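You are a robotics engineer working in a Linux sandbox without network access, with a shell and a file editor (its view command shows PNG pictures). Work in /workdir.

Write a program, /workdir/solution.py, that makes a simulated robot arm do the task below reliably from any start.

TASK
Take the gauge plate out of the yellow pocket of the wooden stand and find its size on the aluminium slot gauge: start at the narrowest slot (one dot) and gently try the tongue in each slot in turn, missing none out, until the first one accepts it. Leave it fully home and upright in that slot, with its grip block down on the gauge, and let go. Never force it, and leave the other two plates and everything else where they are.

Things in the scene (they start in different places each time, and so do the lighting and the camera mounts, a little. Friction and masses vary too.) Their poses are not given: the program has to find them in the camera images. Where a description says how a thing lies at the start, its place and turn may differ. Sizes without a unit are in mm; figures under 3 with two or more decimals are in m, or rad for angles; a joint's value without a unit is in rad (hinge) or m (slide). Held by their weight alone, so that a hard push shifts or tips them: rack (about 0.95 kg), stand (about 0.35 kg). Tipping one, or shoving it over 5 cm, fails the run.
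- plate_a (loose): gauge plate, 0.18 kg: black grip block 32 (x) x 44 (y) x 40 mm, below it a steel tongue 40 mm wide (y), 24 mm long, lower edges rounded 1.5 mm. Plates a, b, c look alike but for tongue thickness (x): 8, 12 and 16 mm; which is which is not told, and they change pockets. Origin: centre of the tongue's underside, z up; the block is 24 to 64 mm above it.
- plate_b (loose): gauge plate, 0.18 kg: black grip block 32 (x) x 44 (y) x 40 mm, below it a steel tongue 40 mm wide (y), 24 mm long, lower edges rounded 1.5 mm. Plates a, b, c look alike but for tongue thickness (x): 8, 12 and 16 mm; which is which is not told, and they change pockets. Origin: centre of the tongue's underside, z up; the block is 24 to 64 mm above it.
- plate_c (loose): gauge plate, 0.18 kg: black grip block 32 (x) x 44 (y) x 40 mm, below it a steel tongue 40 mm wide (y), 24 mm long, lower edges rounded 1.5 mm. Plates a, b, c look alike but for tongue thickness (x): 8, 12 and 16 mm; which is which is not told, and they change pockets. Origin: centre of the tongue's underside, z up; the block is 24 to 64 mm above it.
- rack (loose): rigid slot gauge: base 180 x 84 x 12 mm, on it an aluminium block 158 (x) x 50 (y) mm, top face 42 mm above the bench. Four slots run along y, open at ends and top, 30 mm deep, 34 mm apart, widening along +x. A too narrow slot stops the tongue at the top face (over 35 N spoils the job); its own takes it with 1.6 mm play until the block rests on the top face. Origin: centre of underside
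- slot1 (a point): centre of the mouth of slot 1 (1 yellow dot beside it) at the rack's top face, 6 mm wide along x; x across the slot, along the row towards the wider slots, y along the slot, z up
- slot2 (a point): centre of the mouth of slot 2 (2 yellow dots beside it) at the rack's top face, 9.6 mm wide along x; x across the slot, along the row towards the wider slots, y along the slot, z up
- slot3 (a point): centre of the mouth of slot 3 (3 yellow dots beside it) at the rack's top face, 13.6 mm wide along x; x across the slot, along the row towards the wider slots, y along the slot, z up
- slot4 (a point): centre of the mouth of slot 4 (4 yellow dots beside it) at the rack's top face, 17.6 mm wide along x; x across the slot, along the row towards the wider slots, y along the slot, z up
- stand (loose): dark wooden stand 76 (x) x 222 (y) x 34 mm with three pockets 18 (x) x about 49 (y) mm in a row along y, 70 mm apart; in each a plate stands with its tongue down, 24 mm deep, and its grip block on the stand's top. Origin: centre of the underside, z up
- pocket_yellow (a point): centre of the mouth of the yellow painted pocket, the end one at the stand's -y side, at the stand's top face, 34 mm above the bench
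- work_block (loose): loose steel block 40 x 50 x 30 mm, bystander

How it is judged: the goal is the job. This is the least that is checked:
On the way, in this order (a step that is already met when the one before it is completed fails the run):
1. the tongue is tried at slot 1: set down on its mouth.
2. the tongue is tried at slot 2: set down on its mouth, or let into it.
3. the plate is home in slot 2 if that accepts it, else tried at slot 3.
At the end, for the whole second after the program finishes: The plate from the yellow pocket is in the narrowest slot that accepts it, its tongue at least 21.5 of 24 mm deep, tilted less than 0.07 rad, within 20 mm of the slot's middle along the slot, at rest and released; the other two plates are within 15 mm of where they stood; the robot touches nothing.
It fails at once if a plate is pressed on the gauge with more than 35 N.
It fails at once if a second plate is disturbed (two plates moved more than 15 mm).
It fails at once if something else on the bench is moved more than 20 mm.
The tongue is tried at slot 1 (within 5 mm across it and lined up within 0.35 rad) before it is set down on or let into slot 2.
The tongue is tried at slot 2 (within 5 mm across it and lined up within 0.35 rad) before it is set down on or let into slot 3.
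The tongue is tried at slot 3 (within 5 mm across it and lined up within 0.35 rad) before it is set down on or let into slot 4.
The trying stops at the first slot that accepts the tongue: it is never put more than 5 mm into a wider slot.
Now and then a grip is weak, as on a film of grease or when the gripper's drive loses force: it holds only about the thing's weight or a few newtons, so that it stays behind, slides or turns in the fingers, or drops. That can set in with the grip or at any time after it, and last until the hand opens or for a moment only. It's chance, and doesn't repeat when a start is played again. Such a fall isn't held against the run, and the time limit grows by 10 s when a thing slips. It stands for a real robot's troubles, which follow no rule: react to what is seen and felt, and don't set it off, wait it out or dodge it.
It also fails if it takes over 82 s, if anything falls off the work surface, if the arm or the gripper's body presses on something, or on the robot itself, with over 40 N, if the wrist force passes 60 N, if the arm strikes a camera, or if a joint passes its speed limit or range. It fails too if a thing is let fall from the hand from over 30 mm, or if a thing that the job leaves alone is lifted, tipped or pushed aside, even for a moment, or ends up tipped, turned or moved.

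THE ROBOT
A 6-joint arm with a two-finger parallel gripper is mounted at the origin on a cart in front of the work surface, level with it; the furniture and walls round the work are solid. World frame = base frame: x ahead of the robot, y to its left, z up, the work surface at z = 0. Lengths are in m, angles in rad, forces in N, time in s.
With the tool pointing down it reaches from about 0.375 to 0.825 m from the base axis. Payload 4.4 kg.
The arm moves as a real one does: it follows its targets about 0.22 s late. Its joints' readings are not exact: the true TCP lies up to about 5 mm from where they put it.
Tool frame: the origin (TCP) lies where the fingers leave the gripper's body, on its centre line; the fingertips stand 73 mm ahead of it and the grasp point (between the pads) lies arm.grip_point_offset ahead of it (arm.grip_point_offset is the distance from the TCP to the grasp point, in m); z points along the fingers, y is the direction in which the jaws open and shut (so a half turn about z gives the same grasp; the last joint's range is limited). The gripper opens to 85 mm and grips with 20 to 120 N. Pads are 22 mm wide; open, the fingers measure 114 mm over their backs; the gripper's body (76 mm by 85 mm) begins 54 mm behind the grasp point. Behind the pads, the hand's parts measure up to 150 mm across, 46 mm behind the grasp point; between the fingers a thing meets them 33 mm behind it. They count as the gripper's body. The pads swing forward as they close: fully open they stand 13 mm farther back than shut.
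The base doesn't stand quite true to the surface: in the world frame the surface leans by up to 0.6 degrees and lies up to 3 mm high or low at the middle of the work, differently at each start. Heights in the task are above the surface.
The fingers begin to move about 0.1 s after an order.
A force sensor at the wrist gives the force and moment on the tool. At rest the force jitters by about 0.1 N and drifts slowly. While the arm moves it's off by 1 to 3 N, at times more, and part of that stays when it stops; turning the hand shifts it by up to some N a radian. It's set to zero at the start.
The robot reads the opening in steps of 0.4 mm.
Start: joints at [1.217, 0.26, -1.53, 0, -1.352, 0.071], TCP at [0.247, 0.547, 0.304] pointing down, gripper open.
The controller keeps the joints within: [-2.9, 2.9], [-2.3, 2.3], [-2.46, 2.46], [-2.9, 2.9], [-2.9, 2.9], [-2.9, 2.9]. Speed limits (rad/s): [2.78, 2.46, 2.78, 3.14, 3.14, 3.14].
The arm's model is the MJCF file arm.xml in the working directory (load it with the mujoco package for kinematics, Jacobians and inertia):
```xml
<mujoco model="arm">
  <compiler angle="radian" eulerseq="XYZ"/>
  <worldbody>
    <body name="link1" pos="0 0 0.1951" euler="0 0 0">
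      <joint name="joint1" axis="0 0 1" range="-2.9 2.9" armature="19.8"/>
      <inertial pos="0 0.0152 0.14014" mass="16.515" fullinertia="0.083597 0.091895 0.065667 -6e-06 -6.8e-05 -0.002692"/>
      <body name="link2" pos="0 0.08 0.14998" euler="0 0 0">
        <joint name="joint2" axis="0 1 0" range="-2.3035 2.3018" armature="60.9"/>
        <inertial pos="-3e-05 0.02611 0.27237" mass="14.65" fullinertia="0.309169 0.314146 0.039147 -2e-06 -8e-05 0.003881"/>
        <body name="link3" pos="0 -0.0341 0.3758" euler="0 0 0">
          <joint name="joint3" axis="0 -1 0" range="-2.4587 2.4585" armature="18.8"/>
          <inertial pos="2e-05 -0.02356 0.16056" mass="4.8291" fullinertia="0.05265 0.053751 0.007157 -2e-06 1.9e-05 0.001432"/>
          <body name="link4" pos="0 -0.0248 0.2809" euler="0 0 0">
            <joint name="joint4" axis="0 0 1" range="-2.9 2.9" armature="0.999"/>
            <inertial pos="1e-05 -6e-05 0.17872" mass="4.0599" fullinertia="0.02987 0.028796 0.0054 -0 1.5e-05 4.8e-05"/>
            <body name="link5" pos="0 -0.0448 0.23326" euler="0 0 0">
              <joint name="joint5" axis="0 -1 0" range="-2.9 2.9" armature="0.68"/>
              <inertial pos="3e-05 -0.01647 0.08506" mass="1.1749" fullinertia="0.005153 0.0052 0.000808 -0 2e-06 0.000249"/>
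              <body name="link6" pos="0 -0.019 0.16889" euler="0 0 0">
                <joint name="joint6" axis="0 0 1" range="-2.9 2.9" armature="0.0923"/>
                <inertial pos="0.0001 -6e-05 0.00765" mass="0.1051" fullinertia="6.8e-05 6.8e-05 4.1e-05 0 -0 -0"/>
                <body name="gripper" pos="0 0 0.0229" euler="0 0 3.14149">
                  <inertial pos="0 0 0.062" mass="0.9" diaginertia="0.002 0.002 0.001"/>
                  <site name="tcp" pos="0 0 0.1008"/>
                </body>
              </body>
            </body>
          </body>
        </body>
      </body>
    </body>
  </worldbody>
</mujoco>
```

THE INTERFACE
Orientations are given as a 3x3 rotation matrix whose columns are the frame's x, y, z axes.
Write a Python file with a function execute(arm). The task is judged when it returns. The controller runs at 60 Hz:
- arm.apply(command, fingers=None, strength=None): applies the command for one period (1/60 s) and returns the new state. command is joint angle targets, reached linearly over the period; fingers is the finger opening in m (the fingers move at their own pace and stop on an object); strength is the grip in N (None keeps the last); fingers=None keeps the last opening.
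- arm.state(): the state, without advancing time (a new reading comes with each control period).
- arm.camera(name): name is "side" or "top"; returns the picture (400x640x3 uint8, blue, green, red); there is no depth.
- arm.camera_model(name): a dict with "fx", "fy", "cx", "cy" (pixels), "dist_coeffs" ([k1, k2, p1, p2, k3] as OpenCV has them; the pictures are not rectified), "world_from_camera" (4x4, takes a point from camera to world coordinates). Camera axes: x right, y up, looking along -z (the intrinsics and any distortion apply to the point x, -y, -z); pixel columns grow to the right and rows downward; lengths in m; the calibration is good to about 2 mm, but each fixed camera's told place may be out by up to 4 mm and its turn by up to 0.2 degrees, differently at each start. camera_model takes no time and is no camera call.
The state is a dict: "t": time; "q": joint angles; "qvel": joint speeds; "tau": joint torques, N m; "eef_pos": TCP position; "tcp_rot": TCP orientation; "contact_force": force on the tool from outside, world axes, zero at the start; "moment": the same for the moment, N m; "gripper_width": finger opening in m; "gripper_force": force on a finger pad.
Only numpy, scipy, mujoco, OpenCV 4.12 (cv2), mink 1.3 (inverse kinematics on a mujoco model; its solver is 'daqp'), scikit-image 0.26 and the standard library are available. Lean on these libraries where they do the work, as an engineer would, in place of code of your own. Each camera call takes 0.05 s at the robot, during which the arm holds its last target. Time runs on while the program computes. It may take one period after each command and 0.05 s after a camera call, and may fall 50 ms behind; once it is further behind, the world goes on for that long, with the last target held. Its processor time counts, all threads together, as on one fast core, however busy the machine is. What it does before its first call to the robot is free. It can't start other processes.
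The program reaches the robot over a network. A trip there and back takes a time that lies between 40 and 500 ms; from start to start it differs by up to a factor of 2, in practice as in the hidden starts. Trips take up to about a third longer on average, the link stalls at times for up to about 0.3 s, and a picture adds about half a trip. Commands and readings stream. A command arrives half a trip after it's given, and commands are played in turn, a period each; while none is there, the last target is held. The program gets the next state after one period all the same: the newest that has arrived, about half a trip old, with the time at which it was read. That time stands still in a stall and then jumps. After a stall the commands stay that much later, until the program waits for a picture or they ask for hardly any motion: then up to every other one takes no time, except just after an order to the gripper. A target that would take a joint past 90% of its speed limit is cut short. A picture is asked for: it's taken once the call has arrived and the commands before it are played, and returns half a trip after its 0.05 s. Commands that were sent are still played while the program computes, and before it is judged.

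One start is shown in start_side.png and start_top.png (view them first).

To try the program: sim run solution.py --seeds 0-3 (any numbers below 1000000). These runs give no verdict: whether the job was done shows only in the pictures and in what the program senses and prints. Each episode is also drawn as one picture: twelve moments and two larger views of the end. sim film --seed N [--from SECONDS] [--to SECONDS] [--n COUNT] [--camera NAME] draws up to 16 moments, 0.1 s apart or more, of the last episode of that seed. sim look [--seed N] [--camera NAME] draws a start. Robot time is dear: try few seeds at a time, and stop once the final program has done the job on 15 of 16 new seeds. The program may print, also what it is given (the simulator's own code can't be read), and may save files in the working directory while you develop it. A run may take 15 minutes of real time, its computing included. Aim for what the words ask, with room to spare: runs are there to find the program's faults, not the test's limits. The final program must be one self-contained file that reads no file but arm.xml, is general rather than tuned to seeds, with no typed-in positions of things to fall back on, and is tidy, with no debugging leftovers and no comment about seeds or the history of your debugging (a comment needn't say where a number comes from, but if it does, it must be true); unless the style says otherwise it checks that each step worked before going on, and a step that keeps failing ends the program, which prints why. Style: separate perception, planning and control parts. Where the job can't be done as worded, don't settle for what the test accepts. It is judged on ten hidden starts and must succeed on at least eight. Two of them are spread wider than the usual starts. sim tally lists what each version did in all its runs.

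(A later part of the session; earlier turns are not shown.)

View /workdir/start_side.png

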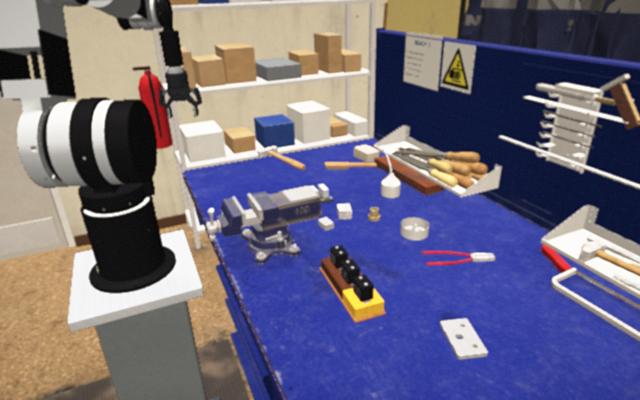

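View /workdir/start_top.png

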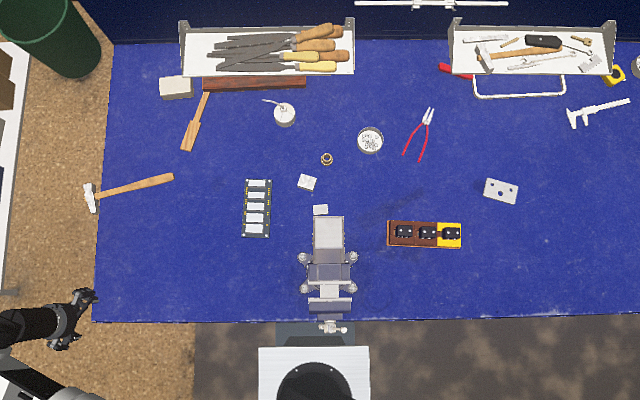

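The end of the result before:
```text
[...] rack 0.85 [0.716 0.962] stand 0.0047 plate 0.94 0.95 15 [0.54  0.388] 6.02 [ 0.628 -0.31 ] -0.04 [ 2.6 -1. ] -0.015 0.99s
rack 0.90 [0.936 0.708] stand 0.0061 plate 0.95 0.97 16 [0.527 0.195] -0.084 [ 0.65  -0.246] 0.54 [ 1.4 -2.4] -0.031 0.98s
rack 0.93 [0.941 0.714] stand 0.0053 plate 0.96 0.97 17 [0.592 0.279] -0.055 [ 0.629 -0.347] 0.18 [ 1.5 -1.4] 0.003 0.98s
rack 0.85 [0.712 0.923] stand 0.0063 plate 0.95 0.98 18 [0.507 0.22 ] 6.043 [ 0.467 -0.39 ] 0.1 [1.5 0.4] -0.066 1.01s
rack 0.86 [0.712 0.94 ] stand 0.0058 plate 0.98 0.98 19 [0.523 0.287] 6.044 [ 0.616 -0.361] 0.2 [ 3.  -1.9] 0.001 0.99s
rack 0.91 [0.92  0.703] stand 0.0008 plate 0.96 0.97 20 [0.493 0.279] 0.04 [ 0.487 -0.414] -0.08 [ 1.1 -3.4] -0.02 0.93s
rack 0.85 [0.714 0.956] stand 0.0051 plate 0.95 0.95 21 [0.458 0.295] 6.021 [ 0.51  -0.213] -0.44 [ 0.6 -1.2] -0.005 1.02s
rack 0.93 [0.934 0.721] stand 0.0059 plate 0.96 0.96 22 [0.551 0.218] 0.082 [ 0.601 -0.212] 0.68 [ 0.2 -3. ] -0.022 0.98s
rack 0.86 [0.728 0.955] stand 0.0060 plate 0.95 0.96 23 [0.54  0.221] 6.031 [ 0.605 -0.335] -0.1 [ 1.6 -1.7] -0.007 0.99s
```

```bash
cd /workdir; sed -i 's/    wood = .*/    wood = (r > 50) \& (g < 0.8 * r) \& (g > 0.4 * r) \& (b < 0.8 * r) \& ~yellow/' dev/perc.py
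cat > dev/log.py <<'E'
import pickle, glob, numpy as np
class Logged:
    def __init__(s, arm):
        s.a=arm; s.grip_point_offset=arm.grip_point_offset; s.rows=[]; s.pics=[]; s.marks=[]; s.f=None
    def apply(s,q,fingers=None,strength=None):
        st=s.a.apply(q,fingers=fingers,strength=strength)
        if fingers is not None: s.f=fingers
        s.rows.append(dict(st,cmd=np.array(q),f=s.f)); return st
    def state(s): return s.a.state()
    def camera(s,n):
        im=s.a.camera(n); s.pics.append((len(s.rows),n,im)); return im
    def camera_model(s,n): return s.a.camera_model(n)
    def save(s):
        n=len(glob.glob('/workdir/dev/log_*.pkl'))
        pickle.dump(dict(rows=s.rows,pics=s.pics,marks=s.marks,m={k:s.a.camera_model(k) for k in('top','side')}),open('/workdir/dev/log_%d.pkl'%n,'wb')); print('log',n)
E
cat > dev/exp1.py <<'E'
exec(open('/workdir/dev/perc.py').read()); exec(open('/workdir/dev/log.py').read())
import mujoco, mink
class H:
    def __init__(s,arm):
        s.arm=arm; s.st=arm.state(); s.m=mujoco.MjModel.from_xml_path('arm.xml'); s.c=mink.Configuration(s.m); s.c.update(s.st['q'])
        s.task=mink.FrameTask('tcp','site',1.0,1.0); s.p=s.st['eef_pos'].copy(); R=s.st['tcp_rot']; s.yaw=np.arctan2(R[1,1],R[0,1]); s.f=0.085; s.str=40
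    def step(s,p=None,yaw=None):
        if p is not None: s.p=np.array(p)
        if yaw is not None: s.yaw=yaw
        c,n=np.cos(s.yaw),np.sin(s.yaw); R=np.array([[-n,c,0],[c,n,0],[0,0,-1.]])
        s.task.set_target(mink.SE3.from_rotation_and_translation(mink.SO3.from_matrix(R),s.p))
        for _ in range(2): s.c.integrate_inplace(mink.solve_ik(s.c,[s.task],1.0,'daqp',1e-9),1.0)
        s.st=s.arm.apply(s.c.q,fingers=s.f,strength=s.str)
    def move(s,p,T,yaw=None):
        p0,y0=s.p.copy(),s.yaw; yaw=y0 if yaw is None else yaw; n=int(T*60)
        for i in range(1,n+1):
            u=i/n; u=u**3*(10-15*u+6*u*u); s.step(p0+(np.array(p)-p0)*u,y0+(yaw-y0)*u)
    def hold(s,T):
        for i in range(int(T*60)): s.step()
    def tare(s):
        F=[]
        for i in range(10): s.step(); F.append(s.st['contact_force'])
        return np.mean(F,0)
    def probe(s,d,v,thr,mx):
        d=np.array(d); F0=s.tare(); p0=s.p.copy()
        while -(s.st['contact_force']-F0)@d<thr and (s.p-p0)@d<mx: s.step(s.p+d*v/60)
        return s.st['eef_pos'].copy()
def execute(arm):
    arm=Logged(arm)
    try: run(arm)
    finally: arm.save()
def run(arm):
    mk=lambda n:(arm.marks.append((len(arm.rows),n)),print(n,h.st['t'],h.st['eef_pos'].round(4),h.st['contact_force'].round(2),h.st['gripper_width']))
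    v=View(arm.camera('top'),arm.camera_model('top')); r=find_rack(v); st=find_stand(v); p=find_plate(v,st,.074,.02); print(r,st,p)
    h=H(arm); ry=(r.yaw+np.pi)%(2*np.pi)-np.pi
    zg=0.074-0.008+0.0539
    h.move([.55,.1,.32],2,0); h.move([*p.xy,.3],2,st.yaw); h.f=0.06; h.move([*p.xy,zg],1.8); h.hold(1); mk('close')
    while h.f>0.024: h.f-=0.008/60; h.step()
    h.f=0; h.hold(1); mk('lift'); h.move(h.p+[0,0,.04],1.5); h.hold(1); arm.camera('side'); mk('up')
    h.move(h.p+[0,0,.14],1.2); s1=r.to_world([-.055,0]); h.move([*s1,h.p[2]],2.5,ry); h.move([*s1,zg+.032+.01],2); h.hold(1); mk('down')
    c=h.probe([0,0,-1],.002,3,.02); mk('hit'); h.hold(1.2); mk('back')
    for i in range(90): h.step(h.p+[0,0,.002/60])
    h.move(c+[0,0,.004],.5); e=r.to_world([-.079-.008-.01,0]); h.move([*e,h.p[2]],1); h.move([*e,c[2]-.010],.8); h.hold(1); mk('side')
    d=np.r_[r.axes[:,0],0]; c2=h.probe(d,.002,1.5,.025); mk('hit'); print(r.to_local(c2[:2])); h.hold(1.2); mk('back')
    for i in range(90): h.step(h.p-d*.002/60)
    h.hold(1); mk('side2');c2=h.probe(d,.001,1.0,.025); mk('hit'); print(r.to_local(c2[:2])); h.move(c2-d*.003,.4); h.hold(1); arm.camera('top'); arm.camera('side')
E
sim run dev/exp1.py --seeds 0-1; python -c "import matplotlib; print('mpl')"
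```

```text
seed 0: stopped at 31.36 s: the force at the wrist passed 60 N (31.36 s, 0.27 s of it while the program computed)
  peaks (forces smoothed over 0.04 s; joint_speed as a share of its limit): {'wrist_N': 64.99, 'joint_speed': 0.42}
  printed:
    rack 0.86 [0.737 0.958] stand 0.0066 plate 0.96 0.97 Pose(xy=array([0.62349278, 0.15718936]), yaw=np.float64(5.987973033807526)) Pose(xy=array([ 0.50650001, -0.37800002]), yaw=np.float64(-0.021592653589790345)) Pose(xy=array([ 0.50790559, -0.37892094]), yaw=np.float64(-0.05137172208810659))
    close 7.225 [ 0.5078 -0.3789  0.1196] [-0.45  0.15  0.06] 0.059892
    lift 12.7333 [ 0.5078 -0.3789  0.1197] [-4.07  2.63 17.42] 0.031247999999999998
    up 15.2417 [ 0.5079 -0.3789  0.1597] [-0.3   0.06 -1.74] 0.031247999999999998
    down 22.15 [0.5708 0.1732 0.1615] [-0.23  0.28 -1.58] 0.031247999999999998
    hit 26.2667 [0.5711 0.1733 0.155 ] [-0.43  0.12  1.78] 0.031247999999999998
    back 27.4833 [0.5712 0.1733 0.1549] [-2.46 -0.2  13.65] 0.031247999999999998
seed 1: ran (48.75 s, 0.28 s of it while the program computed)
  peaks (forces smoothed over 0.04 s; joint_speed as a share of its limit): {'wrist_N': 21.71, 'joint_speed': 0.41}
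  printed:
    rack 0.91 [0.948 0.699] stand 0.0065 plate 0.97 0.98 Pose(xy=array([0.46478607, 0.35256322]), yaw=np.float64(0.26761878662147637)) Pose(xy=array([ 0.6085822 , -0.26471916]), yaw=np.float64(0.37840734641021)) Pose(xy=array([ 0.61016426, -0.26595233]), yaw=np.float64(0.35026458763797896))
    close 7.2083 [ 0.6101 -0.2659  0.1196] [0.31 0.3  0.06] 0.059892
    lift 12.7083 [ 0.6101 -0.2659  0.1197] [-2.83  2.79 21.55] 0.03162
    up 15.225 [ 0.6101 -0.2659  0.1597] [ 0.29  0.5  -1.65] 0.031247999999999998
    down 22.175 [0.4117 0.3379 0.1616] [ 0.27  0.39 -1.55] 0.031247999999999998
    hit 26.5917 [0.4117 0.338  0.1539] [0.42 1.76 5.27] 0.031247999999999998
    back 27.7917 [0.4117 0.338  0.1538] [-1.92  0.57 16.17] 0.031247999999999998
    side 32.5583 [0.3712 0.3267 0.1433] [ 0.24  0.39 -1.5 ] 0.031247999999999998
    hit 38.4583 [0.3817 0.3298 0.1439] [-1.19 -0.24 -1.09] 0.031247999999999998
    [-8.61439075e-02 -3.12007935e-05]
    back 39.6667 [0.3824 0.3298 0.144 ] [ 0.28  0.44 -1.3 ] 0.031247999999999998
    side2 42.1583 [0.379  0.329  0.1439] [ 0.2   0.28 -1.39] 0.031247999999999998
    hit 45.4333 [0.3823 0.33   0.1438] [-1.07 -0.26 -1.59] 0.031247999999999998
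    [-8.54871443e-02  5.07067712e-05]
    log 0
seed 0 drawn, picture: /workdir/pics/film_3_0.png
seed 1 drawn, picture: /workdir/pics/film_3_1.png
2 run
Traceback (most recent call last):
  File "<string>", line 1, in <module>
    import matplotlib; print('mpl')
    ^^^^^^^^^^^^^^^^^
ModuleNotFoundError: No module named 'matplotlib'
```

View /workdir/pics/film_3_0.png

```bash
cd /workdir; cat > dev/pl.py <<'E'
import pickle,sys,numpy as np,mujoco,cv2
def load(n):
    d=pickle.load(open(f'/workdir/dev/log_{n}.pkl','rb')); R=d['rows']
    m=mujoco.MjModel.from_xml_path('/workdir/arm.xml'); da=mujoco.MjData(m); C=[]
    for r in R:
        da.qpos[:]=r['cmd']; mujoco.mj_kinematics(m,da); C.append(da.site_xpos[0].copy())
    g=lambda k:np.array([r[k] if r[k] is not None else np.nan for r in R])
    return d,dict(t=g('t'),p=g('eef_pos'),c=np.array(C),F=g('contact_force'),M=g('moment'),w=g('gripper_width'),g=g('gripper_force'),f=g('f'))
def plot(panels,x,fn='/workdir/dev/m.png',W=1500,H=200):
    out=[]
    for name,Y in panels:
        im=np.full((H,W,3),255,np.uint8); Y=np.array(Y).reshape(len(x),-1); lo,hi=np.nanmin(Y),np.nanmax(Y)+1e-9
        X=60+(x-x[0])/(x[-1]-x[0])*(W-70)
        for tt in range(int(x[0])+1,int(x[-1])+1):
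            u=int(60+(tt-x[0])/(x[-1]-x[0])*(W-70)); cv2.line(im,(u,0),(u,H),(225,)*3); cv2.putText(im,str(tt),(u,H-3),0,.35,(0,0,0))
        for v in np.linspace(lo,hi,5):
            y=int(H-15-(v-lo)/(hi-lo)*(H-30)); cv2.line(im,(60,y),(W,y),(225,)*3); cv2.putText(im,'%.2f'%v,(0,y),0,.4,(0,0,0))
        for k in range(Y.shape[1]):
            cv2.polylines(im,[np.c_[X,H-15-(Y[:,k]-lo)/(hi-lo)*(H-30)].astype(np.int32)],False,[(0,0,255),(0,150,0),(255,0,0),(0,0,0)][k])
        cv2.putText(im,name,(70,12),0,.5,(0,0,0)); out.append(im)
    cv2.imwrite(fn,np.vstack(out))
if __name__=='__main__':
    d,a=load(sys.argv[1]); s=(a['t']>float(sys.argv[2]))&(a['t']<float(sys.argv[3])); a={k:v[s] for k,v in a.items()}
    plot([('Fxy',a['F'][:,:2]),('Fz',a['F'][:,2]),('M',a['M']),('z',np.c_[a['p'][:,2],a['c'][:,2]]*1e3),('xy',np.c_[a['p'][:,:2]-a['p'][-1,:2],a['c'][:,:2]-a['p'][-1,:2]]*1e3),('c-p',np.clip((a['c']-a['p'])*1e3,-3,3)),('w',np.c_[a['w']*1e3,a['f']*1e3,a['g']])],a['t'])
E
python dev/pl.py 0 6.5 16; cp dev/m.png dev/m2.png; python dev/pl.py 0 24 47
```

View /workdir/dev/m2.png

View /workdir/dev/m.png

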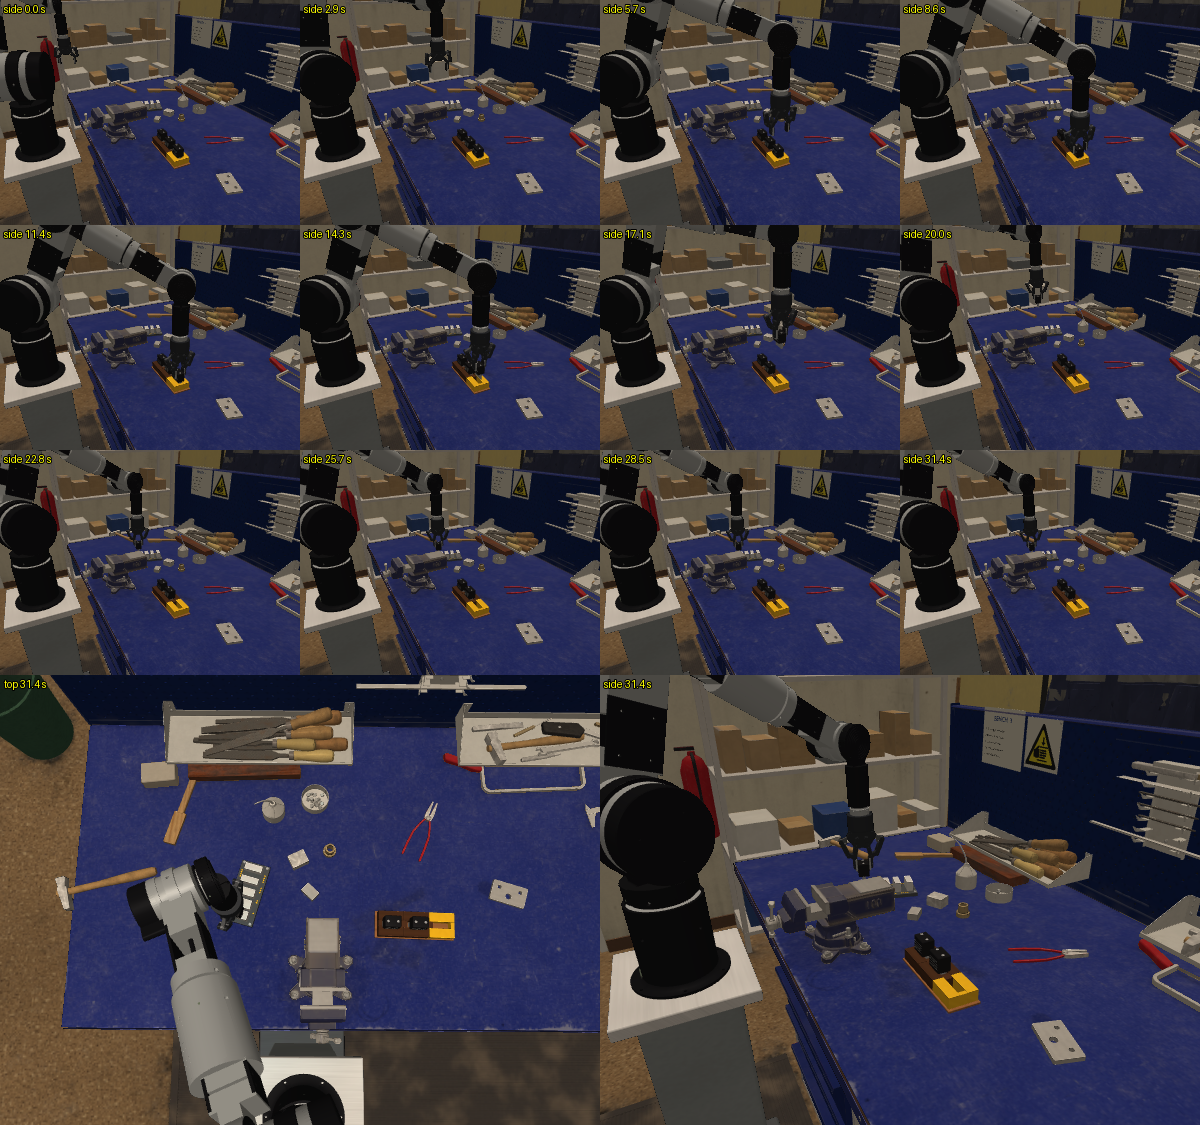

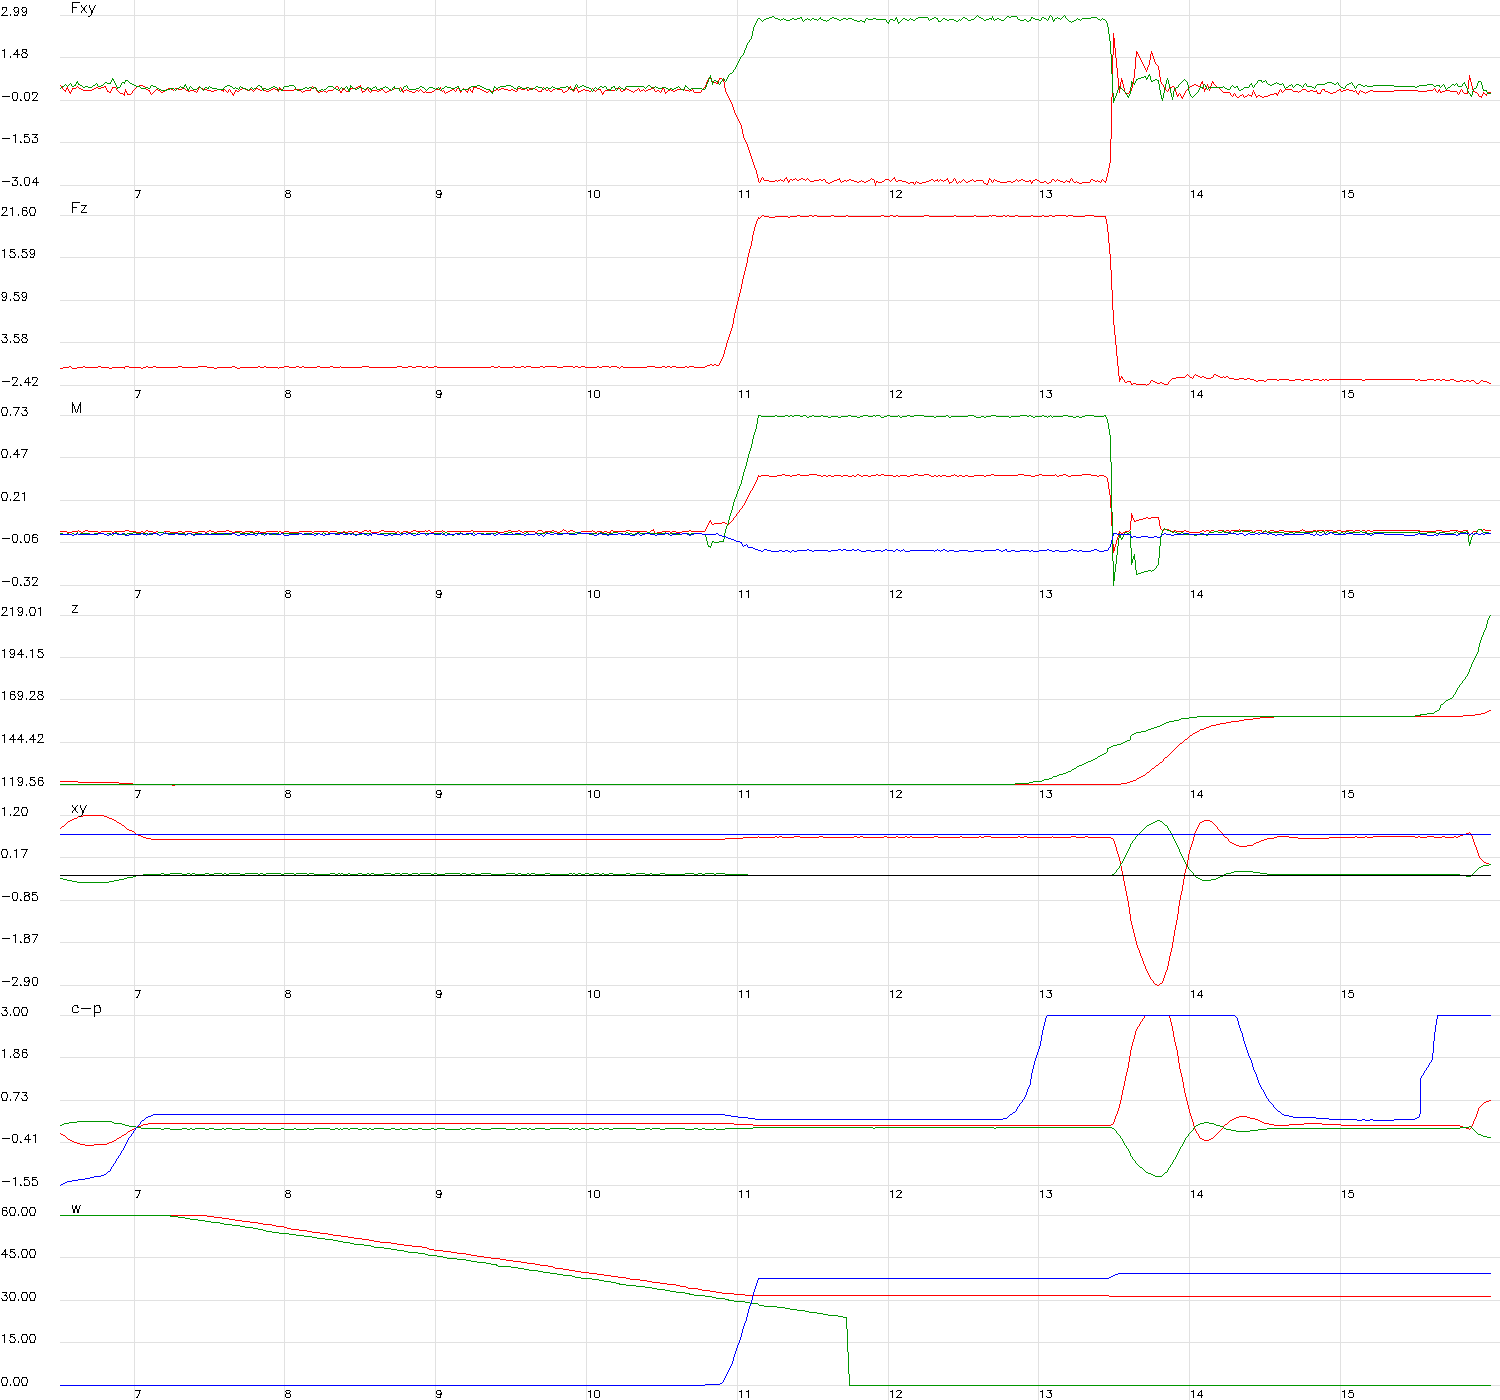

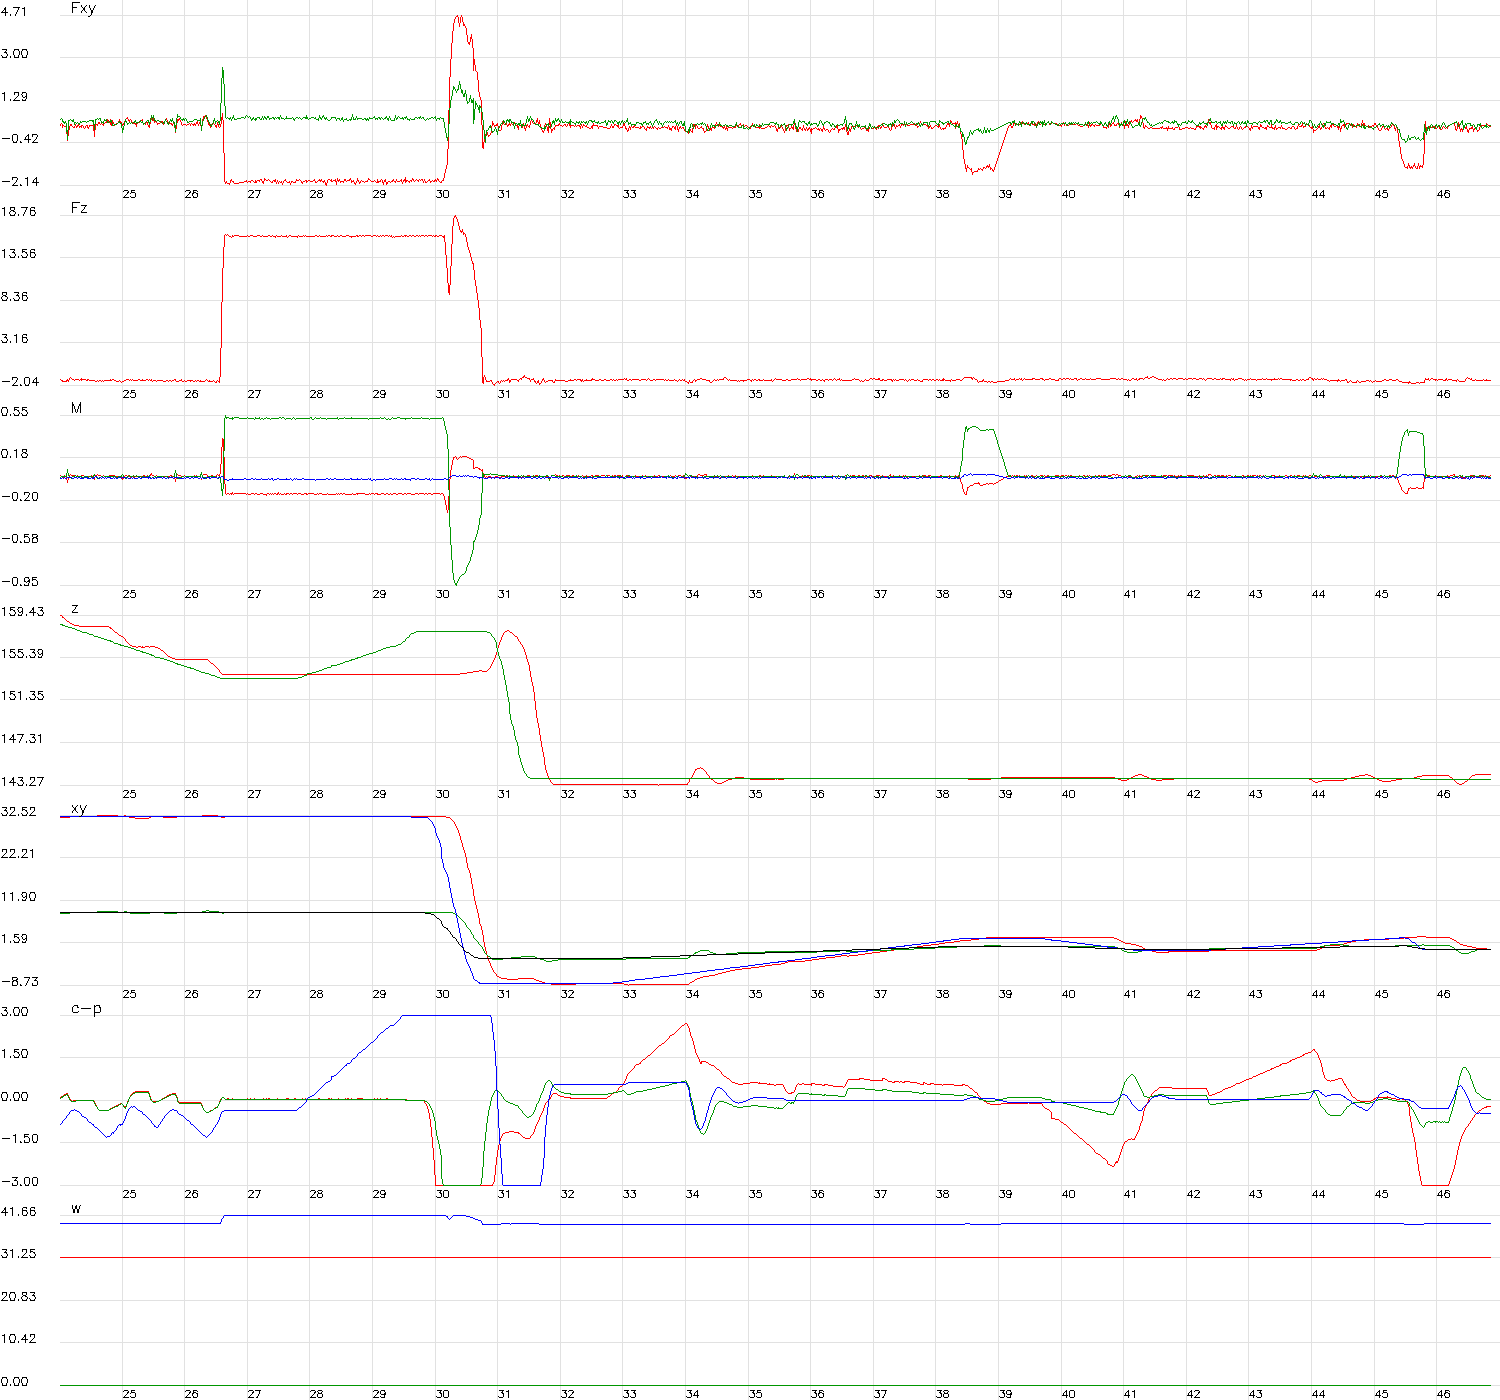

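```bash
cd /workdir; cat > dev/pj.py <<'E'
import sys; sys.path.insert(0,'/workdir/dev')
from pl import *
d,a=load(sys.argv[1]); s=(a['t']>float(sys.argv[2]))&(a['t']<float(sys.argv[3])); R=[r for r,k in zip(d['rows'],s) if k]
g=lambda k:np.array([r[k] for r in R]); q,c,tau=g('q'),g('cmd'),g('tau'); P=[]
for j in (0,1,2,4):
    P+= [(f'q{j+1} mrad',np.c_[q[:,j]-q[0,j],c[:,j]-q[0,j]]*1e3),(f'tau{j+1}',tau[:,j])]
plot(P,g('t'),H=180)
E
python dev/pj.py 0 22.5 30.3; cp dev/m.png dev/m2.png; python dev/pj.py 0 32 47
python - <<'E'
import sys; sys.path.insert(0,'/workdir/dev')
from pl import *
d,a=load(0); P=d['pics']; print([(p[0],p[1]) for p in P])
z=lambda a,k=5:cv2.resize(a,None,fx=k,fy=k,interpolation=cv2.INTER_CUBIC)
cv2.imwrite('dev/m3.png',np.vstack([np.hstack([z(P[0][2][180:280,150:280]),z(P[2][2][180:280,150:280])]),np.hstack([z(P[1][2][160:260,320:450]),z(P[3][2][110:210,190:320])])]))
E
```

View /workdir/dev/m2.png

View /workdir/dev/m.png

View /workdir/dev/m3.png

```text
[(0, 'top'), (889, 'side'), (2772, 'top'), (2772, 'side')]
```

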